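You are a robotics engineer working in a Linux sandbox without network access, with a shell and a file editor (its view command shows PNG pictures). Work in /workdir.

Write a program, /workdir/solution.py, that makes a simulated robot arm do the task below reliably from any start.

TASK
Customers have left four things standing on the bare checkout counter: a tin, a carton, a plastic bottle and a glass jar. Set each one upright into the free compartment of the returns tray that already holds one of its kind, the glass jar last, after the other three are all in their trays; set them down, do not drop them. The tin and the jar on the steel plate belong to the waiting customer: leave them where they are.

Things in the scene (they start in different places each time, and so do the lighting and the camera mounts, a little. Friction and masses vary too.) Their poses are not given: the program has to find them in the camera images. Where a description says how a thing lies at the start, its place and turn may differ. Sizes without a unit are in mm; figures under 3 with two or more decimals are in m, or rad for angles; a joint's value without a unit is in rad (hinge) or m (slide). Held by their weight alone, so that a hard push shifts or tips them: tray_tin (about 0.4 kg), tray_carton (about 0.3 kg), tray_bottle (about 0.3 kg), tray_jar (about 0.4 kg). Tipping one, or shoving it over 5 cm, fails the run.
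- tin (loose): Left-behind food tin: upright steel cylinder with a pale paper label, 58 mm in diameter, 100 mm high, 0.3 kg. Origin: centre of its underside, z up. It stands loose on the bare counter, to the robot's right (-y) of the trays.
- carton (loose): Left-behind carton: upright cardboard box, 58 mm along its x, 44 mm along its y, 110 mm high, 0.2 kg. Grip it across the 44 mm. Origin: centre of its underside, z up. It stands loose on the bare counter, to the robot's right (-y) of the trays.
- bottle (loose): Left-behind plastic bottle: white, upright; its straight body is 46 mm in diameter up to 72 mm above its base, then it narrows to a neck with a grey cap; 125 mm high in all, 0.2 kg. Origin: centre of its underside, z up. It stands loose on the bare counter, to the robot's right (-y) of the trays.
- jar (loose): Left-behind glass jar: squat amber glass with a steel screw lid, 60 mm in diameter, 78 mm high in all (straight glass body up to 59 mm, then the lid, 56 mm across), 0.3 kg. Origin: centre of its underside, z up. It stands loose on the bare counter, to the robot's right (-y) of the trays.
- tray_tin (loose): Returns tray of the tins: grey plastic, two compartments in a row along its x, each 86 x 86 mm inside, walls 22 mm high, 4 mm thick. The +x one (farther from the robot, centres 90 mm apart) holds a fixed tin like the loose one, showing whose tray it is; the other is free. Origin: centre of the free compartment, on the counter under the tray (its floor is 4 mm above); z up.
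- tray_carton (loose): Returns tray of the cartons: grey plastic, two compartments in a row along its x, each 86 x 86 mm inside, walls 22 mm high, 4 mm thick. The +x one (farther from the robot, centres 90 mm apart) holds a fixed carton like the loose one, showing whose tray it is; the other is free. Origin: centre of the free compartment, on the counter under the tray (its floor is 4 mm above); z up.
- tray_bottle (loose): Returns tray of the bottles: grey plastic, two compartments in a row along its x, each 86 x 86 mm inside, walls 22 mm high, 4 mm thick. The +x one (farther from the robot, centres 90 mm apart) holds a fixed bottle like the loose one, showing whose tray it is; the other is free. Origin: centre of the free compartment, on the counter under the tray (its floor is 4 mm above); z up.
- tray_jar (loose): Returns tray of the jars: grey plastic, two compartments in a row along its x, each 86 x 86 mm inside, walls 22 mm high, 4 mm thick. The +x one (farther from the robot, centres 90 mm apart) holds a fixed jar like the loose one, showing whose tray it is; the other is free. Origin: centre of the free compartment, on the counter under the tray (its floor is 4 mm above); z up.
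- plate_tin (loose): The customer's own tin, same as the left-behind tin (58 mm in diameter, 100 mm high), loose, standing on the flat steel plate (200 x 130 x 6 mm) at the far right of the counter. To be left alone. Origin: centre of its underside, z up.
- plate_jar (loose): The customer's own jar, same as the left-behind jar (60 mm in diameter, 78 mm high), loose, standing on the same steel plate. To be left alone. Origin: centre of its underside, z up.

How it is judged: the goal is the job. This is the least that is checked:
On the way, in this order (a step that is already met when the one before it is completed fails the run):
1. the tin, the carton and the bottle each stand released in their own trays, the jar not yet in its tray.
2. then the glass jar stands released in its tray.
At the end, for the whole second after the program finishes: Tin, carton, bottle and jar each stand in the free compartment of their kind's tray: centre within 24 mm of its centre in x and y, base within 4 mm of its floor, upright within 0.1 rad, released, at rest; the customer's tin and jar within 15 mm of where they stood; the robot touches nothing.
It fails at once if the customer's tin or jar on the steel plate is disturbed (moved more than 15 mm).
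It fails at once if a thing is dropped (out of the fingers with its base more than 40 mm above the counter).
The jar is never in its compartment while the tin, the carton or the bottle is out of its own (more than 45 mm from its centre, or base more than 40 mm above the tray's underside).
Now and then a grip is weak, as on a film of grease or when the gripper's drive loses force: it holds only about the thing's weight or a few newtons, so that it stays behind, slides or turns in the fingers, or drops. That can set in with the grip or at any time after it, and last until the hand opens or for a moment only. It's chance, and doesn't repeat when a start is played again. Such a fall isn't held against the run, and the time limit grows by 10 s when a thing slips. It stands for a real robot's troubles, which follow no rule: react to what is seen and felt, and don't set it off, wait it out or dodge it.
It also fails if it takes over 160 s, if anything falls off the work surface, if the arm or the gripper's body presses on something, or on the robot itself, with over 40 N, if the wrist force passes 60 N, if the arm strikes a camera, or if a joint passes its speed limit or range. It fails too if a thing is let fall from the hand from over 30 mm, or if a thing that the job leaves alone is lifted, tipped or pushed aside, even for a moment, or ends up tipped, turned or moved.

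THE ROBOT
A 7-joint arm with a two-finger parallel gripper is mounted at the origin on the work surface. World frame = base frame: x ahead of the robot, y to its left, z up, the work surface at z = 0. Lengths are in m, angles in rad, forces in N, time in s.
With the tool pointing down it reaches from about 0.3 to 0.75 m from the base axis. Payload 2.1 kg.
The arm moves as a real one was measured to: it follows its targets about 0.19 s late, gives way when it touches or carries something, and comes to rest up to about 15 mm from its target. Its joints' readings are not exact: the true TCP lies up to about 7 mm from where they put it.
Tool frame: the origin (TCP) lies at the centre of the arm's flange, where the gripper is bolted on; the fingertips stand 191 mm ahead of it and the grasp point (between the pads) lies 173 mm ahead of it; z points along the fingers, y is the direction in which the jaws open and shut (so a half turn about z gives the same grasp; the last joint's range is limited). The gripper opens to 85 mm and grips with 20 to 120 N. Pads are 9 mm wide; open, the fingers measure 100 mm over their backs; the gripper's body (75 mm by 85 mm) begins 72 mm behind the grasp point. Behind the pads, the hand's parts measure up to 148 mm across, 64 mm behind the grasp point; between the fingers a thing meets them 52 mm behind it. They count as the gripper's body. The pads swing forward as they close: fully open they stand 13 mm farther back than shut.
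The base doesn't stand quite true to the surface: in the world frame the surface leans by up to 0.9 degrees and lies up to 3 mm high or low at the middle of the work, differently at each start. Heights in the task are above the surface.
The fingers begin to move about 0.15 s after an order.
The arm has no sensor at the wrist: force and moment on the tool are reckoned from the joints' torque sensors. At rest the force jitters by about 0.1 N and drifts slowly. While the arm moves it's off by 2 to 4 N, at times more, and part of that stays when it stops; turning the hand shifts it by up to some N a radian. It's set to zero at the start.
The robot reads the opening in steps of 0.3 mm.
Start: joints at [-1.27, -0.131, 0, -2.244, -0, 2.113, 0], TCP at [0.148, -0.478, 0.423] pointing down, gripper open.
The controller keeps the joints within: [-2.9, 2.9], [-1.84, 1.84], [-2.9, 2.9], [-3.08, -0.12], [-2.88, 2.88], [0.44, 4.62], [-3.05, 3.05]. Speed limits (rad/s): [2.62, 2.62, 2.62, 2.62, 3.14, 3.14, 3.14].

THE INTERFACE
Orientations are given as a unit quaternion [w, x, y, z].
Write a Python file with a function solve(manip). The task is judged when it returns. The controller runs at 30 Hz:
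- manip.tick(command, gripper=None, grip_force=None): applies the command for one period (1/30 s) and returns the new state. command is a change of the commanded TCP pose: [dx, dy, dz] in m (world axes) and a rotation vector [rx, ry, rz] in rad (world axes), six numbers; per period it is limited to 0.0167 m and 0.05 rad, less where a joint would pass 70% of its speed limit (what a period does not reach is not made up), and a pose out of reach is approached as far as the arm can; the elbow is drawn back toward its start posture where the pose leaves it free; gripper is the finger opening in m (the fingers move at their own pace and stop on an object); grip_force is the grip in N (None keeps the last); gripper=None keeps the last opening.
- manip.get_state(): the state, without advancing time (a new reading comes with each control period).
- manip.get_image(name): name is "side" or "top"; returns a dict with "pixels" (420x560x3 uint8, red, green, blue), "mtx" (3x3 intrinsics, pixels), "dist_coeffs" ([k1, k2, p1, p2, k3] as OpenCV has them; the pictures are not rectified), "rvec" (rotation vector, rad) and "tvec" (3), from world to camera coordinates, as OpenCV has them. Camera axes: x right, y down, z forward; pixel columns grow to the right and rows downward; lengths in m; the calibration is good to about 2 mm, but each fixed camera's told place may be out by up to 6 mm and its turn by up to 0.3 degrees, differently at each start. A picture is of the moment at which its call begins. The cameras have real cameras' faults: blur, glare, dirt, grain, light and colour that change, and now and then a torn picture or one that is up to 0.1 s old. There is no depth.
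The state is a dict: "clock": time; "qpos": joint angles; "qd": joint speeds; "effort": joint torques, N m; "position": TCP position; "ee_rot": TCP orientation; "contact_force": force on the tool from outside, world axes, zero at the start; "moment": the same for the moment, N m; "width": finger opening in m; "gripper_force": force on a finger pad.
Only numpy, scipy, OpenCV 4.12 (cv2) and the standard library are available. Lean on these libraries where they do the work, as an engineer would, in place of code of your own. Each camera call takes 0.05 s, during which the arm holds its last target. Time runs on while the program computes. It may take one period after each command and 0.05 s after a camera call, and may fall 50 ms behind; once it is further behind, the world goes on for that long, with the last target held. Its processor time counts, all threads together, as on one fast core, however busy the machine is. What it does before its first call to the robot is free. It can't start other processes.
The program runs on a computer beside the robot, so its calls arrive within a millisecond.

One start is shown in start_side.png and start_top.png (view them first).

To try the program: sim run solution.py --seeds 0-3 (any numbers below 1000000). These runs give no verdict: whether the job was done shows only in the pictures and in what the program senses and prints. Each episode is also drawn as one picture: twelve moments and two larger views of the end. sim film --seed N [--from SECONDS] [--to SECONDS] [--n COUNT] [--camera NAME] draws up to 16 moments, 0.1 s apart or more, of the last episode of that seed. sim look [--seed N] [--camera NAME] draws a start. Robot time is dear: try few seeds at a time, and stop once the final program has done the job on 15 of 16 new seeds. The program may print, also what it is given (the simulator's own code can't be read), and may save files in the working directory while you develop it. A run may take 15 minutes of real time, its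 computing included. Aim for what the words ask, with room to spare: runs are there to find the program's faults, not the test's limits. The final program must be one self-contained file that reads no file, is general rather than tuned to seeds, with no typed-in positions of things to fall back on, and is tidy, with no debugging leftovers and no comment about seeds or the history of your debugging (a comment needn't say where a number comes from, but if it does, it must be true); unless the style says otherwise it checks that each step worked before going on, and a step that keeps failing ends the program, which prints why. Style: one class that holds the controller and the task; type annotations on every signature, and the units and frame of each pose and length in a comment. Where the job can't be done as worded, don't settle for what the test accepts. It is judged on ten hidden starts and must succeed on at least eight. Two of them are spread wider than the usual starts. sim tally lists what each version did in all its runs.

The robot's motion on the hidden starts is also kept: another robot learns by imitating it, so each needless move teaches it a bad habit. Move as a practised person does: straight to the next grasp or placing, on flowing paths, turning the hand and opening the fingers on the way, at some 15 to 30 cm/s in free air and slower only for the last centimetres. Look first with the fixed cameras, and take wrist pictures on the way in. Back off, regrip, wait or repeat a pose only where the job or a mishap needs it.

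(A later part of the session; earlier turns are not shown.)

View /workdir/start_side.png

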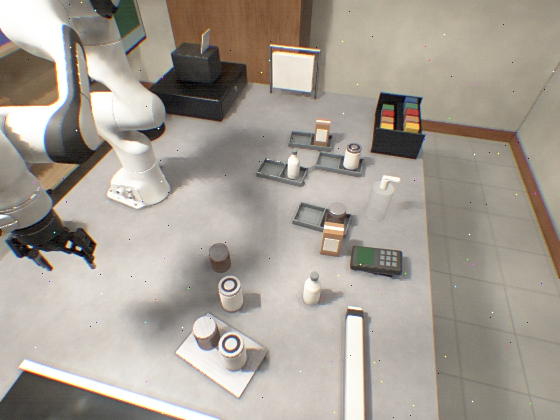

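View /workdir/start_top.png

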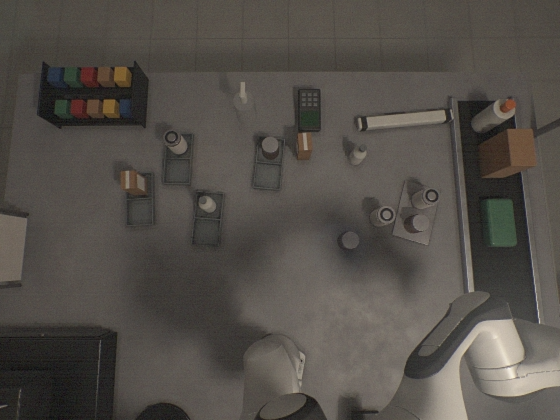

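```bash
cd /workdir && sed -n 1,560p solution.py
```

```bash
cd /workdir && sed -n 561,1120p solution.py
```

```text
"""Sort the tin, carton, bottle and jar left on a checkout counter into their returns trays.

Things are found by matching wire-frame models to the edges in the two fixed cameras. Each is
carried along a low, smoothed route and set down by touch. A thing that slips is looked for,
stood up if it has fallen over, and taken again.

Lengths are in m, angles in rad, forces in N, times in s. Points and poses are in the world
(robot base) frame unless a comment says otherwise. A thing's own frame has its origin at the
centre of its underside and z up. A hand pose is [x, y, z, yaw, pitch]: the grasp point, the
heading of the tool's x axis, and how far the hand leans toward that heading from pointing down.
The hand frame has the tool's axes and its origin at the grasp point.
"""
from __future__ import annotations

import itertools
from collections import Counter, deque
from dataclasses import dataclass, replace
from typing import Any, Iterable, Iterator, Sequence

import cv2
import numpy as np
from scipy.ndimage import maximum_filter
from scipy.optimize import least_squares, linear_sum_assignment
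from scipy.spatial.transform import Rotation

Array = np.ndarray
Area = tuple[tuple[float, float], tuple[float, float]]  # ranges of world x and y, m
Leg = tuple[Array, float]  # hand pose to go to, and the speed on the way, m/s
UP = np.array([0.0, 0.0, 1.0])

# The scene. Sizes in m: height, width between the jaws, radius round the footprint.
KINDS = ("tin", "carton", "bottle", "jar")
ROUND = ("tin", "bottle", "jar")
HEIGHT = {"tin": 0.100, "carton": 0.110, "bottle": 0.125, "jar": 0.078, "tray": 0.022}
WIDTH = {"tin": 0.058, "carton": 0.044, "bottle": 0.046, "jar": 0.060}
RADIUS = {"tin": 0.029, "carton": 0.036, "bottle": 0.023, "jar": 0.030}
CARTON_LENGTH = 0.058  # m along its x
TRAY_PITCH = 0.090  # m from the free compartment to the occupied one, along the tray's x
TRAY_FLOOR = 0.004  # m above the counter
PLATE_TOP = 0.006  # m above the counter
WORK_AREA: Area = ((0.24, 0.76), (-0.62, 0.62))
CAMERAS = ("top", "side")
MIN_MATCH = 0.3  # edge match (1 is perfect) below which a thing counts as not seen

# The robot.
PERIOD = 1 / 30  # s
LAG = 7  # periods by which the hand trails its path
GRASP_DEPTH = 0.173  # m from the TCP to the grasp point, along the tool's z
SHOULDER_HEIGHT = 0.333  # m
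WRIST_DEPTH, WRIST_OFFSET = 0.280, 0.088  # m from the grasp point, along and across the tool's z
SAG = 0.0035  # m by which the hand usually hangs nearer the base axis than the joints report
FULL_OPENING = 0.085  # m
GRIP_FORCE = 40.0  # N
GRIP_HEIGHT = {"tin": 0.068, "carton": 0.078, "bottle": 0.073, "jar": 0.050}  # m, thing's frame
TOUCH_FORCE = 5.0  # N upward that counts as contact
BUMP_FORCE = 20.0  # N in any direction that counts as a collision
CRUISE, RISE, NEAR, CREEP = 0.27, 0.17, 0.12, 0.04  # m/s
TRIM_LIMIT = np.array([0.015] * 3 + [0.03] * 3)  # m and rad
TURN_RATE = 1.1  # rad/s
MAX_TRIES = 6  # grasps per thing


@dataclass
class Thing:
    """Something on the counter."""

    kind: str
    pos: Array  # origin, m, world frame
    rot: Array  # 3x3, own frame to world frame
    match: float = 0.0

    @property
    def yaw(self) -> float:
        """Heading of the thing's x axis, rad, world frame."""
        return float(np.arctan2(self.rot[1, 0], self.rot[0, 0]))

    @property
    def centre(self) -> Array:
        """Point half way up the thing's axis, m, world frame."""
        return self.pos + self.rot[:, 2] * HEIGHT[self.kind] / 2

    @property
    def upright(self) -> bool:
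        return bool(self.rot[2, 2] > np.cos(0.1))


@dataclass
class View:
    """One camera's picture, prepared for matching."""

    projection: Array  # 3x4, world (m) to undistorted pixels
    eye: Array  # camera position, m, world frame
    light: Array  # per pixel: log of the brightness
    edges: Array  # per pixel: strength (0..1) times cos and sin of twice the gradient's angle


def turn(yaw: float | Array) -> Array:
    """Rotation matrices for turns (rad) about z."""
    rot = np.zeros(np.shape(yaw) + (3, 3))
    rot[..., 0, 0] = rot[..., 1, 1] = np.cos(yaw)
    rot[..., 1, 0] = np.sin(yaw)
    rot[..., 0, 1] = -np.sin(yaw)
    rot[..., 2, 2] = 1.0
    return rot


def gap(a: Array, b: Array) -> float:
    """Horizontal distance, m, between two world points."""
    return float(np.hypot(a[0] - b[0], a[1] - b[1]))


def surface_height(surface: Array, points: Array) -> Array:
    """World z (m) of the counter under world points; `surface` is its height and two slopes."""
    return surface[0] + surface[1] * (points[..., 0] - 0.5) + surface[2] * points[..., 1]


# ------------------------------------------------------------------------------------- models
# A wire-frame model is an (n, 4, 3) array in the thing's own frame: each segment's two ends (m)
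# and the normals of the two faces that meet there. Round models are spun to face the camera
# with their x axis.

def line(start: Sequence[float], end: Sequence[float], count: int,
         face_a: Sequence[float], face_b: Sequence[float]) -> Array:
    """A straight edge in `count` segments."""
    points = np.linspace(start, end, count + 1)
    faces = [np.tile(face, (count, 1)) for face in (face_a, face_b)]
    return np.stack([points[:-1], points[1:], *faces], axis=1)


def ring(radius: float, z: float, count: int, rise_a: float, rise_b: float) -> Array:
    """A circle whose two faces' normals rise by the given angles (deg) above the horizontal."""
    step = np.pi / count
    ends = [(radius * np.cos(step), side * radius * np.sin(step), z) for side in (-1, 1)]
    faces = [(np.cos(rise), 0.0, np.sin(rise)) for rise in np.radians([rise_a, rise_b])]
    return np.array(ends + faces) @ turn(2 * step * np.arange(count)).transpose(0, 2, 1)


def flanks(radius: float, top: float, count: int) -> list[Array]:
    """The two outline edges of a cylinder."""
    return [line((0, y, 0), (0, y, top), count, (1, 0, 0), (1, 0, 0)) for y in (-radius, radius)]


def rectangle(x0: float, x1: float, y: float, z: float, face: Array, facing: int) -> list[Array]:
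    """A level rectangle where `face` meets walls that face outward (1) or inward (-1)."""
    count = max(3, round((x1 - x0) / 0.018))
    return ([line((x0, s * y, z), (x1, s * y, z), count, face, (0, s * facing, 0))
             for s in (-1, 1)]
            + [line((x, -y, z), (x, y, z), 4, face, (s * facing, 0, 0))
               for s, x in ((-1, x0), (1, x1))])


def build_models() -> dict[str, Array]:
    """Outlines and markings: the ring on the tin, the tape on the carton, the lid and the cap."""
    carton = rectangle(-0.029, 0.029, 0.022, 0.11, UP, 1)
    carton += rectangle(-0.029, 0.029, 0.022, 0.0, -UP, 1)
    for sx, sy in itertools.product((-1, 1), repeat=2):
        x, y = sx * 0.029, sy * 0.022
        carton.append(line((x, y, 0), (x, y, 0.11), 6, (sx, 0, 0), (0, sy, 0)))
    carton += [line((-0.029, y, 0.11), (0.029, y, 0.11), 3, UP, UP) for y in (-0.007, 0.007)]
    shoulders = [line((-0.009, s * 0.0205, 0.074), (-0.005, s * 0.011, 0.097), 2,
                      (0.9, 0, -0.45), (0.9, 0, -0.45)) for s in (-1, 1)]
    parts = {
        "tin": [ring(0.029, 0.1, 16, 90, 0), ring(0.021, 0.1, 14, 90, 90),
                ring(0.014, 0.1, 10, 90, 90), ring(0.029, 0.002, 16, -90, 0),
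                *flanks(0.029, 0.1, 6)],
        "jar": [ring(0.028, 0.078, 18, 90, 0), ring(0.028, 0.064, 16, 0, 0),
                ring(0.03, 0.0, 16, -90, 0), *flanks(0.03, 0.059, 5)],
        "bottle": [ring(0.0105, 0.125, 10, 90, 0), ring(0.0105, 0.109, 10, 0, 0),
                   ring(0.023, 0.072, 16, 25, 0), ring(0.023, 0.0, 16, -90, 0),
                   *flanks(0.023, 0.072, 6), *shoulders],
        "carton": carton,
        "tray": [*rectangle(-0.047, 0.137, 0.047, 0.022, UP, 1),
                 *rectangle(-0.047, 0.137, 0.047, 0.0, -UP, 1),
                 *rectangle(-0.043, 0.043, 0.043, 0.022, UP, -1),
                 *rectangle(-0.043, 0.043, 0.043, TRAY_FLOOR, -UP, -1)],
        "plate": rectangle(-0.1, 0.1, 0.065, PLATE_TOP, UP, 1),
    }
    return {kind: np.concatenate(part).astype(np.float32) for kind, part in parts.items()}


def build_fingers() -> Array:
    """Corners (m, hand frame) of the boxes that make up the fully open fingers."""
    # Each link, in mm: its ends' y and z, half its thickness, and its extent in x.
    links = [((46.5, 3), (51, -32), 3.5, (-4.5, 4.5)), ((51, -32), (50, -58), 4, (-7, 7)),
             ((50, -58), (67, -66), 4, (-7, 7)), ((67, -66), (60, -106), 6, (-12, 12)),
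             ((60, -106), (31, -108), 2, (-4, 4)), ((14, -99), (51, -65), 9, (9, 14)),
             ((14, -99), (51, -65), 9, (-14, -9)), ((0, -105), (0, -97), 20, (-18, 18))]
    boxes = []
    for start, end, half, extent in links:
        along = np.subtract(end, start) * half / np.hypot(*np.subtract(end, start))
        corners = [point + across * along[::-1] * (-1, 1) for across in (-1, 1)
                   for point in (start - 0.6 * along, end + 0.6 * along)]
        boxes += [[(x, side * y, z) for x in extent for y, z in corners] for side in (-1, 1)]
    return np.array(boxes) / 1000


MODELS = build_models()
FINGERS = build_fingers()


# ------------------------------------------------------------------------------ edge matching

def make_view(frames: Sequence[dict[str, Any]]) -> View:
    """A view from the mean of one camera's pictures, at the camera's told pose."""
    told = frames[0]
    image = sum(frame["pixels"].astype(np.float32) for frame in frames) / len(frames)
    around = np.ones((3, 3), np.uint8)
    around[1, 1] = 0
    image = cv2.min(cv2.max(image, cv2.erode(image, around)), cv2.dilate(image, around))  # specks
    image = cv2.undistort(image, told["mtx"], told["dist_coeffs"])
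    light_and_hue = np.float32([[0.25, 0.5, 0.25], [0.8, 0, -0.8], [0.8, -0.8, 0]])
    image = cv2.transform(cv2.log(cv2.GaussianBlur(image, (3, 3), 0.5) + 20), light_and_hue)
    gx, gy = (cv2.Scharr(image, -1, dx, 1 - dx, scale=1 / 32) for dx in (1, 0))
    xx, yy, xy = (cv2.transform(g, np.ones((1, 3))) for g in (gx * gx, gy * gy, gx * gy))
    energy = xx + yy
    energy += 4 * np.median(energy[::4, ::4]) + 0.012 ** 2  # grain must not count as edges
    rot = cv2.Rodrigues(told["rvec"])[0]
    return View(told["mtx"] @ np.column_stack([rot, told["tvec"]]), -rot.T @ told["tvec"],
                image[..., 0].copy(), cv2.merge([(xx - yy) / energy, 2 * xy / energy]))


def corrected(view: View, error: Array) -> View:
    """The view from a camera shifted by error[:3] (m) and turned by error[3:] (rad), world axes."""
    matrix = view.projection[:, :3] @ cv2.Rodrigues(error[3:])[0].T
    eye = view.eye + error[:3]
    return replace(view, projection=np.column_stack([matrix, -matrix @ eye]), eye=eye)


def project(view: View, points: Array) -> Array:
    """Pixel coordinates of world points (m)."""
    rays = points @ view.projection[:, :3].T + view.projection[:, 3]
    return rays[..., :2] / rays[..., 2:]


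def outline(view: View, kind: str, pos: Array, rot: Array) -> tuple[Array, Array, Array]:
    """Columns and rows of a model's segment ends, and the segments' visibility, for n poses."""
    ends, faces = (part.reshape(-1, 3).T.copy() for part in np.split(MODELS[kind], 2, axis=1))
    to_eye = np.einsum("nij,ni->nj", rot, view.eye - pos)
    if kind in ROUND:
        rot = rot @ turn(np.arctan2(to_eye[:, 1], to_eye[:, 0]))
        to_eye = np.einsum("nij,ni->nj", rot, view.eye - pos)
    facing = np.einsum("nj,jm->nm", to_eye.astype(np.float32), faces) > 0
    linear = (view.projection[:, :3] @ rot).astype(np.float32)
    origin = (pos @ view.projection[:, :3].T + view.projection[:, 3]).astype(np.float32)
    rays = linear @ ends + origin[:, :, None]
    return rays[:, 0] / rays[:, 2], rays[:, 1] / rays[:, 2], facing[:, ::2] | facing[:, 1::2]


def match(views: Sequence[View], kind: str, pos: Array, rot: Array) -> Array:
    """How well (-1..1) the pictures' edges follow a model's visible edges, for n poses."""
    scores = np.zeros(len(pos))
    rot = np.broadcast_to(rot, (len(pos), 3, 3))
    for view, start in itertools.product(views, range(0, len(pos), 512)):
        batch = slice(start, start + 512)
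        u, v, visible = outline(view, kind, pos[batch], rot[batch])
        du, dv = u[:, 1::2] - u[:, ::2], v[:, 1::2] - v[:, ::2]
        edges = cv2.remap(view.edges, u[:, ::2] + du / 2, v[:, ::2] + dv / 2, cv2.INTER_LINEAR)
        length = np.sqrt(du * du + dv * dv) + 1e-6
        along = (edges[..., 0] * (dv * dv - du * du) - 2 * edges[..., 1] * du * dv) / length
        scores[batch] += (along * visible).sum(axis=1) / (length * visible).sum(axis=1)
    return scores / len(views)


def refine(views: Sequence[View], thing: Thing, reach: float, swing: float = 0.0) -> Thing:
    """The best matching pose within about `reach` (m) sideways and `swing` (rad) in yaw."""
    if thing.kind in ROUND and thing.upright:
        swing = 0.0
    steps = np.linspace(-1, 1, 7)
    trials = np.array(list(itertools.product(steps, steps, steps[1:-1] * 1.5 if swing else [0])))
    for _ in range(3):
        rot = turn(trials[:, 2] * swing) @ thing.rot
        pos = thing.centre + trials * (reach, reach, 0) - rot[:, :, 2] * HEIGHT[thing.kind] / 2
        scores = match(views, thing.kind, pos, rot)
        best = scores.argmax()
        thing = Thing(thing.kind, pos[best], rot[best], float(scores[best]))
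        reach, swing = reach / 3, swing / 2.5
    return thing


def refine_freely(views: Sequence[View], thing: Thing) -> Thing:
    """The best matching pose nearby when height and tilt are unknown too; needs both views."""
    trials = np.random.default_rng(0).normal(size=(6, 600, 6)) * ([0.008] * 3 + [0.2] * 3)
    trials[:, 0] = 0
    for trial in trials * 0.65 ** np.arange(6)[:, None, None]:
        rot = Rotation.from_rotvec(trial[:, 3:]).as_matrix() @ thing.rot
        pos = thing.centre + trial[:, :3] - rot[:, :, 2] * HEIGHT[thing.kind] / 2
        scores = match(views, thing.kind, pos, rot)
        best = scores.argmax()
        thing = Thing(thing.kind, pos[best], rot[best], float(scores[best]))
    return thing


def standing_turns(kind: str) -> Array:
    """The distinct orientations (n, 3, 3) in which a thing can stand."""
    if kind == "tray":
        return turn(np.linspace(-0.42, 0.42, 7))
    return turn(np.zeros(1) if kind in ROUND else np.arange(10) * np.pi / 10)


def fallen_turns(kind: str, tilt: float, count: int) -> Array:
    """Orientations (n, 3, 3) of a thing tipped by `tilt` (rad) in `count` directions."""
    rolls = (0.0,) if kind in ROUND else (0.0, np.pi / 2)
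    angles = itertools.product(np.arange(count) * 2 * np.pi / count, [tilt], rolls)
    return Rotation.from_euler("ZYZ", list(angles)).as_matrix()


def search(views: Sequence[View], kind: str, turns: Array, area: Area,
           surface: Array) -> list[Thing]:
    """Rough poses, best first, of a thing that rests on the counter in one of the `turns`.

    The first view picks the places worth trying in the others.
    """
    xs, ys = (np.arange(low, high, 0.006) for low, high in area)
    grid = np.stack(np.meshgrid(xs, ys, [0.0], indexing="ij"), axis=-1).reshape(-1, 3)
    grid[:, 2] = surface_height(surface, grid)
    busy = cv2.GaussianBlur(cv2.magnitude(*cv2.split(views[0].edges)), (0, 0), 8)
    pixels = project(views[0], grid + UP * HEIGHT[kind] / 2).reshape(len(xs), len(ys), 2)
    busy = cv2.remap(busy, pixels.astype(np.float32), None, cv2.INTER_LINEAR).ravel()
    tried = np.flatnonzero(busy >= np.median(busy))
    offsets = -turns[:, :, 2] * HEIGHT[kind] / 2  # from a grid point to the thing's origin
    offsets[:, 2] = -(MODELS[kind][:, 0] @ turns[:, 2].T).min(axis=0)
    scores = np.zeros((len(turns), len(grid)))
    for row, rot, offset in zip(scores, turns, offsets):
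        first = match(views[:1], kind, grid[tried] + offset, rot)
        best = np.argsort(-first)[:len(tried) // 10]
        kept = tried[best]
        row[kept] = first[best]
        for view in views[1:]:
            row[kept] += np.max([match([view], kind, grid[kept] + offset + (0, dy, 0), rot)
                                 for dy in (-0.006, 0, 0.006)], axis=0)
    top = scores.max(axis=0)
    peaks = np.flatnonzero((top > 0) & (top == maximum_filter(top.reshape(len(xs), -1), 9).ravel()))
    peaks = peaks[np.argsort(-top[peaks])][:40]
    return [Thing(kind, grid[peak] + offsets[i], turns[i], float(top[peak]) / len(views))
            for peak, i in zip(peaks, scores[:, peaks].argmax(axis=0))]


def rim_match(view: View, pos: Array, rot: Array) -> Array:
    """How well (0..1) a tray's rim shows as a thin bright line, for n poses; shadows do not."""
    along = np.linspace(-0.036, 0.036, 7)
    rim = [(x, t, 1, 0) for x in (-0.045, 0.045, 0.135) for t in along]
    rim += [(x + t, y, 0, 1) for x in (0.0, TRAY_PITCH) for y in (-0.045, 0.045) for t in along]
    points = np.array([(x + d * nx, y + d * ny, HEIGHT["tray"])
                       for d in (-0.005, 0.0, 0.005) for x, y, nx, ny in rim])
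    pixels = project(view, pos[:, None] + points @ rot.transpose(0, 2, 1)).astype(np.float32)
    before, on, after = np.split(cv2.remap(view.light, pixels, None, cv2.INTER_LINEAR), 3, axis=1)
    ridge = on - (before + after) / 2 - 0.3 * np.abs(before - after)
    return np.tanh(np.maximum(ridge, 0) / 0.1).mean(axis=1)


def fit_tray(views: Sequence[View], sample: Thing) -> Thing:
    """A tray's pose from its walls, its rim and the sample fixed in its far compartment."""
    steps = np.linspace(-1, 1, 5)
    trials = np.array(list(itertools.product(steps, steps, np.linspace(-1, 1, 9))))
    for reach, swing in ((0.005, 0.14), (0.0015, 0.03)):
        far = sample.pos + trials * (reach, reach, 0)
        rot = turn(sample.yaw + trials[:, 2] * swing)
        pos = far - rot[:, :, 0] * TRAY_PITCH - UP * TRAY_FLOOR
        best = np.argmax(match(views, "tray", pos, rot) + match(views, sample.kind, far, rot)
                         + np.mean([rim_match(view, pos, rot) for view in views], axis=0))
        sample = replace(sample, pos=far[best], rot=rot[best])
    return Thing("tray", pos[best], rot[best])


def finger_shift(view: View, pos: Array, rot: Array) -> tuple[Array, float]:
    """Pixels by which the dark, open fingers are off a supposed hand pose, and the match."""
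    zoom, half, reach = 4, 48, 5
    middle = np.round(project(view, pos - rot[:, 2] * 0.05))

    def silhouette(solids: Array) -> Array:
        mask = np.zeros((2 * half * zoom,) * 2, np.float32)
        for corners in (project(view, pos + solids @ rot.T) - middle + half + 0.5) * zoom - 0.5:
            cv2.fillConvexPoly(mask, cv2.convexHull(np.int32(np.round(corners * 16))), 1.0, shift=4)
        return mask

    fingers = silhouette(FINGERS)
    body = np.concatenate([ring(0.05, z, 16, 0, 0)[:, 0] for z in (-GRASP_DEPTH, -0.113)])
    compared = cv2.dilate(fingers, np.ones((4 * zoom + 1,) * 2)) * (1 - silhouette(body[None]))
    patch = cv2.getRectSubPix(view.light, (2 * (half + reach),) * 2, tuple(middle - 0.5))
    scores = cv2.matchTemplate(-cv2.resize(patch, None, fx=zoom, fy=zoom),
                               cv2.GaussianBlur(fingers, (0, 0), 0.7 * zoom),
                               cv2.TM_CCOEFF_NORMED, mask=compared)
    _, score, _, place = cv2.minMaxLoc(scores)
    return np.array(place) / zoom - reach, score


# ----------------------------------------------------------------------------- the first look
# Until the cameras' errors are known, a thing is a list of fits, one from each view.

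def fit_each(views: Sequence[View], thing: Thing, reach: float) -> list[Thing]:
    """Fit a thing in each view alone, starting within `reach` (m) of the given pose."""
    first = refine(views[:1], thing, reach, 0.2)
    return [first] + [refine([view], first, 0.012, 0.05) for view in views[1:]]


def quality(fits: Sequence[Thing]) -> float:
    return float(np.mean([fit.match for fit in fits]))


def find_standing(views: Sequence[View], kind: str, number: int, area: Area,
                  taken: Sequence[Array]) -> list[list[Thing]]:
    """The `number` best matches that keep away from the `taken` points (m) and each other."""
    apart = 0.085 if kind == "tray" else 0.05
    guesses = [guess for guess in search(views, kind, standing_turns(kind), area, np.zeros(3))
               if all(gap(guess.pos, point) > apart for point in taken)]
    fits = [fit_each(views, guess, 0.006) for guess in guesses[:2 * number + 1]]
    kept: list[list[Thing]] = []
    for fit in sorted(fits, key=quality, reverse=True):
        if all(gap(fit[0].pos, other[0].pos) > apart for other in kept):
            kept.append(fit)
    if len(kept) < number or quality(kept[number - 1]) < MIN_MATCH:
        raise RuntimeError(f"the cameras cannot make out every {kind}")
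    return kept[:number]


def onto_plate(views: Sequence[View], fits: Sequence[Thing]) -> list[Thing]:
    """Fits made at counter level, slid along their lines of sight up to the plate's top."""
    sights = [view.eye - fit.centre for view, fit in zip(views, fits)]
    return [replace(fit, pos=fit.pos + s * PLATE_TOP / s[2]) for fit, s in zip(fits, sights)]


def plate_match(views: Sequence[View], tin: Sequence[Thing], jar: Sequence[Thing]) -> float:
    """How well the steel plate's edges show round a tin and a jar."""
    span = tin[0].pos - jar[0].pos
    if np.hypot(*span[:2]) > 0.16:
        return 0.0
    steps = np.linspace(-1, 1, 7)
    trials = np.array(list(itertools.product(steps * 0.012, steps * 0.012, steps * 0.15)))
    rot = turn(np.arctan2(span[1], span[0]) + trials[:, 2])
    shift = trials * (1, 1, 0) - UP * PLATE_TOP
    return float(np.mean([match([view], "plate", (t.pos + j.pos) / 2 + shift, rot).max()
                          for view, t, j in zip(views, tin, jar)]))


def identify(views: Sequence[View]) -> dict[str, list[Thing]]:
    """The loose things, the samples fixed in the trays, and the customer's things, by name."""
    x_range, (right, left) = WORK_AREA
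    trays = [fit[0] for fit in find_standing(views, "tray", 4, (x_range, (-0.25, left)), [])]
    far = [tray.pos + tray.rot[:, 0] * TRAY_PITCH + UP * TRAY_FLOOR for tray in trays]
    samples = [[fit_each(views, Thing(kind, pos, tray.rot), 0.015) for pos, tray in zip(far, trays)]
               for kind in KINDS]
    _, order = linear_sum_assignment([[-quality(fit) for fit in row] for row in samples])
    named = {"sample_" + kind: row[i] for kind, row, i in zip(KINDS, samples, order)}

    area = (x_range, (right, min(tray.pos[1] for tray in trays) + 0.05))
    taken = far + [tray.pos for tray in trays]
    found = {}
    for kind, number in (("tin", 2), ("carton", 1), ("jar", 2), ("bottle", 1)):
        found[kind] = find_standing(views, kind, number, area, taken)
        taken += [fit[0].pos for fit in found[kind]]

    tins, jars = ([onto_plate(views, fit) for fit in found[kind]] for kind in ("tin", "jar"))
    scores = np.array([[plate_match(views, tin, jar) for jar in jars] for tin in tins])
    if scores.max() < 0.15:
        raise RuntimeError("the cameras cannot tell which tin and jar are on the steel plate")
    i, j = np.unravel_index(scores.argmax(), scores.shape)
    return named | {"plate_tin": tins[i], "plate_jar": jars[j],
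                    "tin": found["tin"][1 - i], "jar": found["jar"][1 - j],
                    "carton": found["carton"][0], "bottle": found["bottle"][0]}


def reconcile(views: Sequence[View],
              named: dict[str, list[Thing]]) -> tuple[dict[str, Thing], Array, Array]:
    """Bundle adjustment: the things, the counter's surface and each camera's pose error."""
    by_view = list(zip(*named.values()))
    centres = np.array([[fit.centre for fit in fits] for fits in by_view])
    seen = [project(view, points) for view, points in zip(views, centres)]
    trust = np.clip([[fit.match for fit in fits] for fits in by_view], 0.1, 0.7) / 0.2  # 1/pixel
    spread = np.array([0.002, 0.008, 0.008] + ([0.003] * 3 + [0.0025] * 3) * len(views))

    def unpack(values: Array) -> tuple[Array, Array, Array]:
        shared = values[:len(spread)] * spread
        points = centres[0].copy()
        points[:, :2] += values[len(spread):].reshape(-1, 2) * 0.003
        points[:, 2] += surface_height(shared[:3], points)
        return points, shared[:3], shared[3:].reshape(-1, 6)

    def residuals(values: Array) -> Array:
        points, _, errors = unpack(values)
        misses = np.ravel([(project(corrected(view, error), points) - pixels) * weight[:, None]
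                           for view, error, pixels, weight in zip(views, errors, seen, trust)])
        return np.concatenate([2 * np.arcsinh(misses / 2), values[:len(spread)]])

    start = np.zeros(len(spread) + 2 * len(named))
    points, surface, errors = unpack(least_squares(residuals, start, method="lm", ftol=1e-3).x)
    things = {name: replace(fits[0], pos=fits[0].pos + point - fits[0].centre, match=quality(fits))
              for (name, fits), point in zip(named.items(), points)}
    return things, surface, errors


# ----------------------------------------------------------------------------------- planning

def hand_rotation(pose: Array) -> Rotation:
    """Tool orientation, world frame, of one hand pose or of n."""
    roll = np.full_like(pose[..., 3], np.pi)
    return Rotation.from_euler("xyz", np.stack([roll, pose[..., 4], pose[..., 3]], axis=-1))


def raised(pose: Array, height: float) -> Array:
    """A hand pose moved up by `height` (m)."""
    return pose + (0, 0, height, 0, 0)


def within_reach(poses: Array, spare: float = 0.0) -> Array:
    """Whether the arm can take n hand poses and lift from them, with `spare` (m) in hand."""
    axis = hand_rotation(poses).apply(UP)
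    outward = (axis[:, :2] * poses[:, :2]).sum(axis=1) / np.hypot(*poses.T[:2])
    fine = outward < 0.25 - 5 * spare  # pointing away from the base nears a wrist singularity
    for lift in (0.0, 0.1):
        from_shoulder = poses[:, :3] + UP * (lift - SHOULDER_HEIGHT) - axis * WRIST_DEPTH
        across = np.cross(axis, np.cross(from_shoulder, axis))
        wrist = from_shoulder - WRIST_OFFSET * across / np.linalg.norm(across, axis=1)[:, None]
        fine &= np.linalg.norm(wrist, axis=1) < 0.68 - spare
        fine &= np.hypot(*wrist.T[:2]) > 0.23 + spare
    return fine


def hand_points(opening: float) -> Array:
    """Points (m, hand frame) on the outside of the hand and wrist at a finger opening (m)."""
    half = opening / 2
    corners = [(0.005, half, 0.018), (0.005, half + 0.008, 0.018), (0.008, half + 0.012, -0.02),
               (0.018, half / 2 + 0.044, -0.04), (0.018, 0.074, -0.06), (0.018, 0.03, -0.052),
               (0.038, 0.02, -0.072), (0.02, 0.043, -0.072), (0.04, 0.03, -0.12),
               (0.07, 0.05, -0.18)]
    return np.array([(sx * x, sy * y, z) for x, y, z in corners for sx in (-1, 1) for sy in (-1, 1)])


def posts(things: Iterable[Thing]) -> Array:
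    """Things as upright cylinders: rows of x, y, radius and top (m, world frame)."""
    rows = []
    for thing in things:
        if thing.kind == "tray":
            spots = itertools.product(np.linspace(-0.03, 0.12, 6), (-0.03, 0, 0.03), [0.022])
            rows += [(x, y, 0.022, z) for x, y, z in thing.pos + np.array(list(spots)) @ thing.rot.T]
        else:
            radius = RADIUS[thing.kind]
            axis = np.linspace(thing.pos, 2 * thing.centre - thing.pos, 4)
            bulge = radius * np.hypot(*thing.rot[:2, 2])
            rows += [(x, y, radius, z + bulge) for x, y, z in axis[-1 if thing.upright else 0:]]
    return np.array(rows)


def spacing(poses: Array, points: Array, obstacles: Array) -> tuple[Array, Array]:
    """How far (m) each hand point is beside and above each post, for n hand poses."""
    world = poses[:, None, :3] + points @ hand_rotation(poses).as_matrix().transpose(0, 2, 1)
    dx, dy = world[..., :1] - obstacles[:, 0], world[..., 1:2] - obstacles[:, 1]
    return np.sqrt(dx * dx + dy * dy) - obstacles[:, 2], world[..., 2:] - obstacles[:, 3]


def clearance(poses: Array, points: Array, obstacles: Array) -> Array:
    """The least room (m) between the hand points and the posts, for n hand poses."""
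    return np.maximum(*spacing(poses, points, obstacles)).min(axis=(1, 2))


def route(start: Array, goal: Array, points: Array, obstacles: Array, margin: float) -> list[Leg]:
    """Legs from a hand pose up, across and to above another, `margin` (m) over all in the way.

    The route bows a little toward the robot where that is easier than climbing.
    """
    share = np.linspace(0, 1, 25)[:, None]
```

```text
    span = goal - start
    inward = np.array([span[1], -span[0], 0, 0, 0])
    inward *= -np.sign(inward @ (start + goal))
    first, last = np.triu_indices(len(share), 1)
    between = (share - share[first, 0]) / (share[last, 0] - share[first, 0])
    options = []
    for bow in np.linspace(0, 0.25, 6):
        path = start + share * span + 4 * share * (1 - share) * bow * inward
        if options and np.hypot(path[:, 0], path[:, 1]).min() < 0.33:
            break
        beside, above = spacing(path, points, obstacles)
        need = path[:, 2] + np.where(beside < 0.024, margin - above, 0).max(axis=(1, 2))
        chords = need[first] + between * (need[last] - need[first])
        path[:, 2] = np.where((between >= 0) & (between <= 1), chords, 0).max(axis=1)  # one arch
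        length = np.linalg.norm(np.diff([start, *path, goal], axis=0)[:, :3], axis=1).sum()
        options.append((length + path[:, 2].max(), path))
    path = min(options, key=lambda option: option[0])[1]
    return [(path[0], RISE)] + [(pose, CRUISE) for pose in path[1:]]


def timed(start: Array, legs: Sequence[Leg]) -> Array:
    """One hand pose per period along the legs, with corners and changes of speed rounded off."""
    poses = np.array([start] + [pose for pose, _ in legs])
    steps = np.diff(poses, axis=0)
    durations = np.maximum(np.linalg.norm(steps[:, :3], axis=1) / [speed for _, speed in legs],
                           np.linalg.norm(steps[:, 3:], axis=1) / TURN_RATE)
    times = np.concatenate([[0], np.cumsum(durations + 1e-6)])
    window = np.hanning(15)[1:-1] / np.hanning(15).sum()
    ticks = np.arange(2 - len(window), times[-1] / PERIOD + len(window)) * PERIOD
    return np.column_stack([np.convolve(np.interp(ticks, times, values), window, "valid")
                            for values in poses.T])


# ------------------------------------------------------------------------ controller and task

class CheckoutClearer:
    """Drives the arm and does the task. A step that cannot be done raises RuntimeError."""

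    def __init__(self, manip: Any) -> None:
        self.manip = manip
        self.state = manip.get_state()
        self.tcp_pos = np.array(self.state["position"])  # commanded TCP, m, world frame
        self.tcp_rot = Rotation.from_quat(self.state["ee_rot"], scalar_first=True)
        self.opening = FULL_OPENING  # ordered finger opening, m
        self.trim = np.zeros(6)  # integral correction: m and rad, world axes
        self.wrenches: deque[Array] = deque(maxlen=24)  # recent force (N) and moment (N m)

        self.offset = np.zeros(3)  # hand as the cameras see it minus as reported, m, world axes
        self.offset_cov = np.diag([0.003, 0.003, 0.003]) ** 2  # m^2
        self.offset_used = np.zeros(3)  # follows `offset` gently
        self.sighted = False

        heading = self.tcp_rot.apply([1, 0, 0])
        self.lookout = np.array([*self.hand(), np.arctan2(heading[1], heading[0]), 0.0])
        self.trail = deque([self.lookout] * (LAG + 1), maxlen=LAG + 1)  # recent hand poses ordered
        self.track = deque([self.hand()] * 4, maxlen=4)  # measured grasp points of the last 0.1 s

        self.things: dict[str, Thing] = {}  # all that is on the counter, by name
        self.surface = np.zeros(3)
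        self.camera_errors = np.zeros((len(CAMERAS), 6))
        self.first_views: list[View] = []
        self.unseen: set[str] = set()  # set down by touch, not yet confirmed by a camera
        self.held = Thing("", np.zeros(3), np.eye(3))  # pose of the held thing, hand frame
        self.held_pitch = 0.0  # hand pitch (rad) at which it is to be set down
        self.held_width = 0.0  # m
        self.weak_periods = 0

    # Arm control

    @property
    def pose(self) -> Array:
        """The hand pose last ordered."""
        return self.trail[-1]

    def rotation(self) -> Rotation:
        """Measured tool orientation, world frame."""
        return Rotation.from_quat(self.state["ee_rot"], scalar_first=True)

    def misreading(self, point: Array) -> Array:
        """True minus reported position (m, world axes) of the hand near a world point."""
        return self.offset_used - SAG * point[:3] * (1, 1, 0) / np.hypot(point[0], point[1])

    def hand(self) -> Array:
        """Best estimate of the grasp point, m, world frame."""
        point = self.state["position"] + self.rotation().apply(UP * GRASP_DEPTH)
        return point + self.misreading(point)

    def step(self, pose: Array) -> None:
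        """Order a hand pose for one period, correcting for how the arm lags and sticks."""
        self.trail.append(pose)
        self.offset_used += np.clip(self.offset - self.offset_used, -0.001, 0.001)
        due = self.trail[0]
        error = np.concatenate([due[:3] - self.hand(),
                                (hand_rotation(due) * self.rotation().inv()).as_rotvec()])
        # Errors made while travelling say nothing about those at rest, so the integral fades then.
        slow = 1 / (1 + (gap(due, self.trail[1]) / PERIOD / 0.05) ** 2)
        trim = self.trim + PERIOD * (2 * slow * error - 3 * (1 - slow) * self.trim)
        self.trim = trim.clip(-TRIM_LIMIT, TRIM_LIMIT)
        # An error beyond the arm's usual ones means that an order was cut short: give it again.
        missed = trim - self.trim
        self.tcp_pos -= missed[:3]
        self.tcp_rot = Rotation.from_rotvec(-missed[3:]) * self.tcp_rot
        correction = self.trim + 0.35 * error
        rot = Rotation.from_rotvec(correction[3:]) * hand_rotation(pose)
        pos = pose[:3] - self.misreading(pose) + correction[:3] - rot.apply(UP * GRASP_DEPTH)
        shift, twist = pos - self.tcp_pos, (rot * self.tcp_rot.inv()).as_rotvec()
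        shift /= max(1.0, np.linalg.norm(shift) / 0.016)
        twist /= max(1.0, np.linalg.norm(twist) / 0.048)
        self.tcp_pos += shift
        self.tcp_rot = Rotation.from_rotvec(twist) * self.tcp_rot
        self.state = self.manip.tick(np.concatenate([shift, twist]), gripper=self.opening,
                                     grip_force=GRIP_FORCE)
        self.wrenches.append(np.concatenate([self.state["contact_force"], self.state["moment"]]))
        self.track.append(self.hand())

    def glide(self, legs: Sequence[Leg], settle: int = 0) -> Iterator[None]:
        """Follow the legs and stay `settle` more periods, yielding after each period."""
        path = timed(self.pose, legs)
        for pose in [*path, *[path[-1]] * settle]:
            self.step(pose)
            if np.linalg.norm(self.hand() - self.trail[0][:3]) > 0.035:
                self.catch_up()
            yield

    def catch_up(self) -> None:
        """Wait for an arm that has fallen behind its path."""
        for _ in range(75):
            self.hold(1)
            if np.linalg.norm(self.push()[:3]) > BUMP_FORCE:
                break
            if np.linalg.norm(self.hand() - self.pose[:3]) < 0.004:
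                return
        raise RuntimeError("the arm cannot follow its path")

    def hold(self, periods: int) -> None:
        for _ in range(periods):
            self.step(self.pose)

    def push(self) -> Array:
        """Force (N) and moment (N m), world axes, that have newly come onto the tool."""
        wrenches = np.array(self.wrenches)
        if len(wrenches) < self.wrenches.maxlen:
            return np.zeros(6)
        return min(wrenches[-2:], key=lambda wrench: wrench[2]) - np.median(wrenches[:-4], axis=0)

    def stops_on_contact(self) -> bool:
        """Stop where the hand is if it comes down on something or bumps into something."""
        force = self.push()[:3]
        lowering = self.pose[2] < self.trail[0][2] - 1e-5 and gap(self.pose, self.trail[0]) < 0.02
        if not (lowering and force[2] > TOUCH_FORCE) and np.linalg.norm(force) < BUMP_FORCE:
            return False
        self.trail.extend([np.concatenate([self.hand(), self.trail[0][3:]])] * (LAG + 1))
        return True

    def obstacles(self) -> Array:
        """Posts for everything on the counter, and one for the counter itself."""
        counter = (0.0, 0.0, 2.0, surface_height(self.surface, self.pose))
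        return np.vstack([posts(self.things.values()), counter])

    def go_to(self, goal: Array) -> None:
        """Take the empty hand to a hand pose in free air."""
        legs = route(self.pose, goal, hand_points(self.opening), self.obstacles(), 0.03)
        for _ in self.glide(legs, LAG):
            if self.stops_on_contact():
                raise RuntimeError("the hand ran into something")

    # Looking

    def look(self, count: int = 1) -> list[View]:
        """A view from each camera, averaged over `count` pictures."""
        return [corrected(make_view([self.manip.get_image(name) for _ in range(count)]), error)
                for name, error in zip(CAMERAS, self.camera_errors)]

    def survey(self) -> None:
        """Find everything on the counter, and the cameras' errors and the counter's lean."""
        try:
            views = self.look(3)
            named = identify(views)
        except RuntimeError:
            views = self.look(8)
            named = identify(views)
        self.things, self.surface, self.camera_errors = reconcile(views, named)
        self.first_views = [corrected(v, error) for v, error in zip(views, self.camera_errors)]
        for kind in KINDS:
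            self.things["tray_" + kind] = fit_tray(self.first_views, self.things["sample_" + kind])

    def sight_hand(self, side: View) -> None:
        """Update the hand's offset (a Kalman filter) from a fresh view of the open fingers."""
        point = self.hand() + self.offset - self.offset_used
        shift, score = finger_shift(side, point, self.rotation().as_matrix())
        if self.state["width"] < FULL_OPENING - 0.002 or not score > 0.6:
            return
        slope = (project(side, point + 0.001 * np.eye(3)) - project(side, point)).T / 0.001
        stale = slope @ (self.track[-1] - self.track[0])  # pixels, if the picture is an old one
        noise = np.diag([0.35, 1.2]) ** 2 + np.outer(stale, stale)
        cov = self.offset_cov + 0.001 ** 2 * np.eye(3)
        weight = np.linalg.inv(slope @ cov @ slope.T + noise)
        self.sighted = bool(shift @ weight @ shift < 14)
        if self.sighted:
            gain = cov @ slope.T @ weight
            self.offset, self.offset_cov = self.offset + gain @ shift, cov - gain @ slope @ cov
        else:
            self.offset_cov = cov + 0.003 ** 2 * np.eye(3)

    def is_clear_match(self, thing: Thing) -> bool:
        """Whether a fit is about as good as that of the sample of its kind in this light."""
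        return thing.match > max(MIN_MATCH, 0.68 * self.things["sample_" + thing.kind].match)

    def is_unclaimed(self, thing: Thing) -> bool:
        """Whether a fit keeps away from every other known thing."""
        return all(gap(thing.centre, other.centre) > 0.042 for name, other in self.things.items()
                   if name != thing.kind and other.kind != "tray")

    def confirm(self, views: Sequence[View], kind: str) -> bool:
        """Whether a camera shows a thing about where it should be; updates its pose."""
        fits = [refine([view], self.things[kind], 0.012, 0.15) for view in views]
        best = max(fits, key=lambda fit: fit.match)
        if not self.is_clear_match(best):
            return False
        self.things[kind] = best
        self.unseen.discard(kind)
        return True

    def locate(self, views: Sequence[View], last: Thing) -> Thing:
        """Search the whole counter for a thing that may stand, lean or lie, given its last pose."""
        def novelty(fit: Thing) -> float:
            before = match(self.first_views, kind, fit.pos[None], fit.rot)[0]
            return fit.match - (0.0 if fit.upright else max(before, 0.0) / 2)

        kind = last.kind
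        fits = [refine(views, last, 0.015, 0.2)]
        for turns in (standing_turns(kind), fallen_turns(kind, 0.45, 8),
                      fallen_turns(kind, np.pi / 2, 20)):
            guesses = filter(self.is_unclaimed, search(views, kind, turns, WORK_AREA, self.surface))
            for guess in sorted(guesses, key=novelty, reverse=True)[:2]:
                starts = [guess]
                if guess.rot[2, 2] < 0.1:  # it may lie the other way round
                    starts.append(Thing(kind, 2 * guess.centre - guess.pos, turn(np.pi) @ guess.rot))
                for start in starts:
                    if start.upright or start.rot[2, 2] < 0.1:
                        fits.append(refine(views, start, 0.008, 0.2))
                    for lift in (0.0, HEIGHT["tray"]):
                        free = refine_freely(views, replace(start, pos=start.pos + UP * lift))
                        if free.rot[2, 2] < np.cos(0.15):
                            fits.append(replace(free, match=free.match - 0.05))
        best = max(filter(self.is_unclaimed, fits), key=novelty, default=None)
        if best is None or best.match < MIN_MATCH:
            raise RuntimeError(f"the cameras cannot find the {kind}")
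        return best

    def look_for(self, kind: str) -> None:
        """Move the hand aside and see that a thing is where it should be, or else search."""
        aside = np.array([*turn(0.25) @ self.pose[:3], self.pose[3], 0.0])
        aside[2] = 0.19
        self.go_to(aside)
        views = self.look(2)
        if not all([self.confirm(views, other) for other in self.unseen | {kind}]):
            self.survey_again(kind)

    def survey_again(self, lost: str) -> None:
        """Clear the cameras' view, find a lost thing, and see whether anything else has moved."""
        self.go_to(self.lookout)
        views = self.look(3)
        for other in KINDS:
            sample = refine(views, self.things["sample_" + other], 0.02, 0.1)
            moved = gap(sample.pos, self.things["sample_" + other].pos) > 0.004
            if moved and self.is_clear_match(sample):
                self.things["sample_" + other] = sample
                self.things["tray_" + other] = fit_tray(views, sample)
        missing = {kind: self.things.pop(kind) for kind in KINDS
                   if kind == lost or not self.confirm(views, kind)}
        while missing:
            found = [self.locate(views, last) for last in missing.values()]
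            surest = max(found, key=lambda thing: thing.match)
            self.things[surest.kind] = surest
            del missing[surest.kind]
        self.unseen.clear()

    # Picking and placing

    def plan_grip(self, kind: str) -> tuple[Array, float, float]:
        """The roomiest hand pose to take a thing with, the opening (m) and the room left (m)."""
        thing = self.things[kind]
        axis, width, height = thing.rot[:, 2], WIDTH[kind], GRIP_HEIGHT[kind]
        if kind == "carton":
            across = 0 if abs(thing.rot[2, 0]) + 0.1 < abs(thing.rot[2, 1]) else 1
            width = (CARTON_LENGTH, width)[across]
            yaws = np.array([np.arctan2(-thing.rot[0, across], thing.rot[1, across])])
        elif thing.upright:
            yaws = np.linspace(-1.5, 1.5, 21)
        else:
            yaws = np.array([np.arctan2(axis[1], axis[0])])
        yaws = (yaws + np.pi / 2) % np.pi - np.pi / 2
        # The hand leans half as far as the thing, so it need lean no farther to stand it up.
        pitches = np.arctan2(turn(yaws)[:, :, 0] @ axis, axis[2]) / 2
        if kind == "bottle" and axis[2] < 0.5:
            height = 0.05
        poses = np.column_stack([np.tile(thing.pos + axis * height, (len(yaws), 1)), yaws, pitches])
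        others = posts(other for other in self.things.values() if other is not thing)
        narrow = min(FULL_OPENING, width + 0.024)
        if axis[2] < 0.5 and not (within_reach(poses)[0]
                                  and clearance(poses, hand_points(narrow), others)[0] > 0.005):
            poses[0] = (*(thing.pos + axis * 0.45 * HEIGHT[kind]), yaws[0], 0.0)  # to move it first
        turning = abs(yaws - self.things["tray_" + kind].yaw)
        for opening in (FULL_OPENING, narrow):
            room = clearance(poses, hand_points(opening), others)
            best = np.argmax(room.clip(max=0.025) - 0.004 * turning)
            if room[best] > 0.012:
                break
        return poses[best], opening, float(room[best])

    def pick(self, kind: str) -> bool:
        """Reach for a thing and grip it; False if the hand came down on it or holds nothing."""
        thing = self.things[kind]
        grip, opening, room = self.plan_grip(kind)
        customer = posts([self.things["plate_tin"], self.things["plate_jar"]])
        if room < -0.015 or clearance(grip[None], hand_points(opening), customer)[0] < 0.002:
            raise RuntimeError(f"there is no room for the hand round the {kind}")
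        legs = route(self.pose, grip, hand_points(FULL_OPENING), self.obstacles(), 0.03)
        to_sight = not self.sighted
        for _ in self.glide(legs + [(raised(grip, 0.015), NEAR), (grip, 0.06)], 3):
            if self.hand()[2] > legs[0][0][2] - 0.025:
                self.opening = opening
            if to_sight and gap(self.trail[0], grip) < 0.002 and self.pose[2] < self.trail[0][2]:
                side = make_view([self.manip.get_image("side")])
                self.sight_hand(corrected(side, self.camera_errors[1]))
                to_sight = False
            if self.stops_on_contact():
                break
        if np.linalg.norm(self.hand() - grip[:3]) > 0.01:
            print(f"The hand did not get down to the {kind}.")
            self.sighted = False
            return False

        views = self.look()
        self.sight_hand(views[1])
        for placed in sorted(self.unseen):
            hidden_by_arm = gap(self.things[placed].pos, grip) < 0.3
            if not self.confirm(views, placed) and kind == "jar" and not hidden_by_arm:
                print(f"The {placed} does not show in its tray.")
                return False
        return self.grip(thing, grip)

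    def grip(self, thing: Thing, pose: Array) -> bool:
        """Close the fingers on a thing from a hand pose; False if they get no proper hold."""
        kind = thing.kind
        self.opening = 0.0
        for _ in range(30):
            before = self.state["width"]
            self.hold(1)
            if self.state["gripper_force"] > GRIP_FORCE / 2 and before - self.state["width"] < 0.002:
                break
        self.held_width, self.weak_periods = self.state["width"], 0
        if self.state["gripper_force"] < GRIP_FORCE / 2 or self.held_width < WIDTH[kind] - 0.007:
            print(f"The grip on the {kind} is not good.")
            self.release()
            return False
        to_hand = hand_rotation(pose).as_matrix().T
        origin = to_hand @ (thing.pos - self.hand()) * (1, 0, 1)  # the jaws have centred it
        self.held = Thing(kind, origin, to_hand @ thing.rot)
        self.held_pitch = 0.0 if thing.upright else -pose[4]
        del self.things[kind]
        return True

    def slipping(self) -> bool:
        """Whether the jaws have closed in on the held thing or have lost their force."""
        weak = self.state["gripper_force"] < GRIP_FORCE / 3
        self.weak_periods = self.weak_periods + 1 if weak else 0
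        return self.held_width - self.state["width"] > 0.0013 or self.weak_periods > 3

    def is_empty(self) -> bool:
        """Whether the jaws have closed on nothing."""
        return bool(self.state["width"] < 0.012)

    def is_near_rest(self, goal: Array) -> bool:
        """Whether the hand is over a hand pose, no higher than a thing can slide in the fingers."""
        return gap(self.hand(), goal) < 0.012 and bool(self.hand()[2] - goal[2] < 0.05)

    def held_points(self) -> Array:
        """Points (m, hand frame) on the held thing."""
        return self.held.pos + MODELS[self.held.kind][::2, 0] @ self.held.rot.T

    def loaded_points(self) -> Array:
        """Points (m, hand frame) on the hand and on the thing in it."""
        return np.vstack([hand_points(self.held_width + 0.02), self.held_points()])

    def resting_poses(self, spots: Array, yaws: Array) -> Array:
        """Hand poses that rest the held thing on n world points (m), at n yaws (rad)."""
        poses = np.column_stack([spots, yaws, np.full(len(yaws), self.held_pitch)])
        rot = hand_rotation(poses)
        poses[:, :2] -= rot.apply(self.held.centre)[:, :2]
        poses[:, 2] -= rot[0].apply(self.held_points())[:, 2].min()
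        return poses

    def carry(self, start: Array, goal: Array, slow: float) -> Iterator[None]:
        """Take the held thing via one hand pose to another, slowly from `slow` (m) above it.

        The path ends a little below the goal; the caller stops it at the touch.
        """
        legs = [(start, NEAR)]
        if gap(start, goal) > 0.01 or np.any(abs(start - goal)[3:] > 0.02):
            legs += route(start, goal, self.loaded_points(), self.obstacles(), 0.045)
        slow_from = raised(goal, min(slow, legs[-1][0][2] - goal[2]))
        return self.glide(legs + [(slow_from, NEAR), (raised(goal, -0.012), CREEP)], LAG)

    def release(self) -> None:
        """Open the fingers just clear of the thing."""
        start = self.state["width"]
        self.opening = FULL_OPENING if start < 0.035 else min(FULL_OPENING, start + 0.024)
        for _ in range(30):
            self.hold(1)
            if self.state["width"] > min(start + 0.006, FULL_OPENING - 0.002):
                return
        raise RuntimeError("the fingers do not open")

    def let_go(self) -> None:
        """Release the held thing and note where it should then be."""
        pos = self.hand() + self.rotation().apply(self.held.pos)
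        rot = hand_rotation(self.pose).as_matrix() @ self.held.rot
        pos[2] = surface_height(self.surface, pos)
        if rot[2, 2] > 0.5:
            rot = turn(np.arctan2(rot[1, 0], rot[0, 0]))
        pos[2] -= (MODELS[self.held.kind][:, 0] @ rot[2]).min()
        if any(gap(pos, self.things["tray_" + kind].pos) < 0.03 for kind in KINDS):
            pos[2] += TRAY_FLOOR
        self.things[self.held.kind] = Thing(self.held.kind, pos, rot)
        self.release()

    def set_aside(self, fallen: bool) -> None:
        """Rest the held thing on the nearest free spot of the counter, to take it anew.

        A `fallen` thing is put where the hand can lean either way, upright if the grip allows.
        """
        steps = np.linspace(-0.21, 0.21, 15)
        yaws = np.linspace(-1.6, 1.6, 13) if fallen else [self.pose[3]]
        trials = np.array(list(itertools.product(self.pose[0] + steps, self.pose[1] + steps, yaws)))
        spots = np.column_stack([trials[:, :2], surface_height(self.surface, trials)])
        poses = self.resting_poses(spots, trials[:, 2])
        leans = [np.column_stack([poses[:, :4], np.full(len(poses), pitch)])
                 for pitch in ((-np.pi / 4, np.pi / 4) if fallen else (0.0,))]
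        usable = np.all([within_reach(lean, 0.025) for lean in leans], axis=0)
        usable &= (poses[:, 0] > 0.3) & (poses[:, 0] < 0.66) & (abs(poses[:, 1]) < 0.5)
        if not usable.any():
            raise RuntimeError(f"there is no place to set the {self.held.kind} down")
        poses = poses[usable]
        plate = (self.things["plate_tin"].pos + self.things["plate_jar"].pos) / 2
        others = np.vstack([posts(self.things.values()), (plate[0], plate[1], 0.1, plate[2])])
        others[:, 3] += 0.03
        room = np.min([clearance(poses, self.loaded_points(), others)]
                      + [clearance(lean[usable], hand_points(FULL_OPENING), others) for lean in leans],
                      axis=0)
        effort = np.hypot(*(poses - self.pose).T[:2]) + 0.05 * abs(poses[:, 3] - self.pose[3])
        goal = poses[np.argmax(20 * room.clip(max=0.03 if fallen else 0.02) - effort)]
        for _ in self.carry(self.pose, goal, 0.025 if fallen else 0.045):
            if self.stops_on_contact() or self.is_empty():
                break
        if not (self.is_empty() or self.is_near_rest(goal)):
            raise RuntimeError(f"the {self.held.kind} ran into something and cannot be set down")
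        self.let_go()

    def deliver(self, kind: str) -> bool:
        """Set the held thing into its tray; False if it was not felt to land there cleanly."""
        tray = self.things["tray_" + kind]
        yaws = tray.yaw + (np.linspace(-0.45, 0.45, 7) if kind in ROUND else np.zeros(1))
        poses = self.resting_poses(np.tile(tray.pos + UP * TRAY_FLOOR, (len(yaws), 1)), yaws)
        tall = posts(thing for thing in self.things.values() if thing.kind != "tray")
        room = clearance(poses, hand_points(WIDTH[kind] + 0.024), tall).clip(max=0.02)
        goal = poses[np.argmax(room - 0.004 * abs(yaws - tray.yaw))]

        landed = entering = False
        for _ in self.carry(raised(self.pose, 0.055), goal, 0.025):
            landed = self.stops_on_contact()
            entering = gap(self.pose, goal) < 0.003 and self.pose[2] < goal[2] + 0.015
            if landed or (self.slipping() and not entering):
                break
        if not ((landed or entering) and self.is_near_rest(goal)):
            print(f"The {kind} {'ran into something' if landed else 'slipped'} on the way.")
            for _ in self.glide([(raised(self.pose, 0.03 if landed else 0.0), NEAR)]):
                pass
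            if self.is_empty():
                self.let_go()
            else:
                self.set_aside(fallen=False)
            return False

        # Early contact is either the tray's wall or a thing that has slid down in the fingers.
        early = self.hand()[2] - goal[2] > 0.010
        for _ in range(2 if early else 0):
            print(f"The {kind} touched down early.")
            height = self.hand()[2]
            landed = self.lower_beside_contact(goal[2])
            if self.hand()[2] < goal[2] + 0.010 or abs(self.hand()[2] - height) < 0.004:
                break
        clean = landed and not early and not self.slipping()
        self.let_go()
        self.unseen.add(kind)
        return clean

    def lower_beside_contact(self, floor: float) -> bool:
        """Shift away from the point of contact and lower again toward the hand height `floor`."""
        force, moment = np.split(self.push(), 2)
        moment = moment - np.cross(self.rotation().apply(UP * GRASP_DEPTH + self.held.pos), force)
        toward = np.cross(UP, moment)
        over = raised(self.pose, 0.006)
        over[:3] -= 0.007 * toward / max(np.linalg.norm(toward), 0.05)
        down = raised(over, floor - 0.012 - over[2])
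        for _ in self.glide([(over, CREEP)], 3):
            pass
        return any(self.stops_on_contact() for _ in self.glide([(down, CREEP)], LAG))

    # The task

    def in_tray(self, kind: str) -> bool:
        """Whether a thing stands between the walls of its compartment, as far as can be seen."""
        thing, tray = self.things[kind], self.things["tray_" + kind]
        off_centre = np.abs((thing.pos - tray.pos) @ tray.rot)[:2].max()
        return thing.upright and bool(off_centre < 0.051 - WIDTH[kind] / 2)

    def next_kind(self) -> str | None:
        """What to take next: one with room round it and a free tray, fallen or near the trays.

        The jar comes last.
        """
        def merit(kind: str) -> float:
            thing = self.things[kind]
            room = min(self.plan_grip(kind)[2], 0.02)
            blocked = any(gap(self.things[other].centre, self.things["tray_" + kind].pos) < 0.085
                          for other in left if other != kind and other != "jar")
            return room + 0.01 * (thing.pos[1] + (not thing.upright)) - blocked

        left = [kind for kind in KINDS if not self.in_tray(kind)]
        return max([kind for kind in left if kind != "jar"] or left, key=merit, default=None)

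    def run(self) -> None:
        """Put the four things into their trays."""
        self.survey()
        tries: Counter[str] = Counter()
        while kind := self.next_kind():
            tries[kind] += 1
            if tries[kind] > MAX_TRIES:
                raise RuntimeError(f"the {kind} is not in its tray after {MAX_TRIES} tries")
            standing = self.things[kind].upright
            recover = self.look_for if tries[kind] == 1 else self.survey_again
            if not self.pick(kind):
                recover(kind)
            elif not standing:
                self.set_aside(fallen=True)
                self.look_for(kind)
            elif not self.deliver(kind):
                recover(kind)
            elif kind == "jar":
                self.look_for(kind)


def solve(manip: Any) -> None:
    cv2.setNumThreads(1)
    try:
        CheckoutClearer(manip).run()
    except RuntimeError as reason:
        print(f"Stopped: {reason}.")
```

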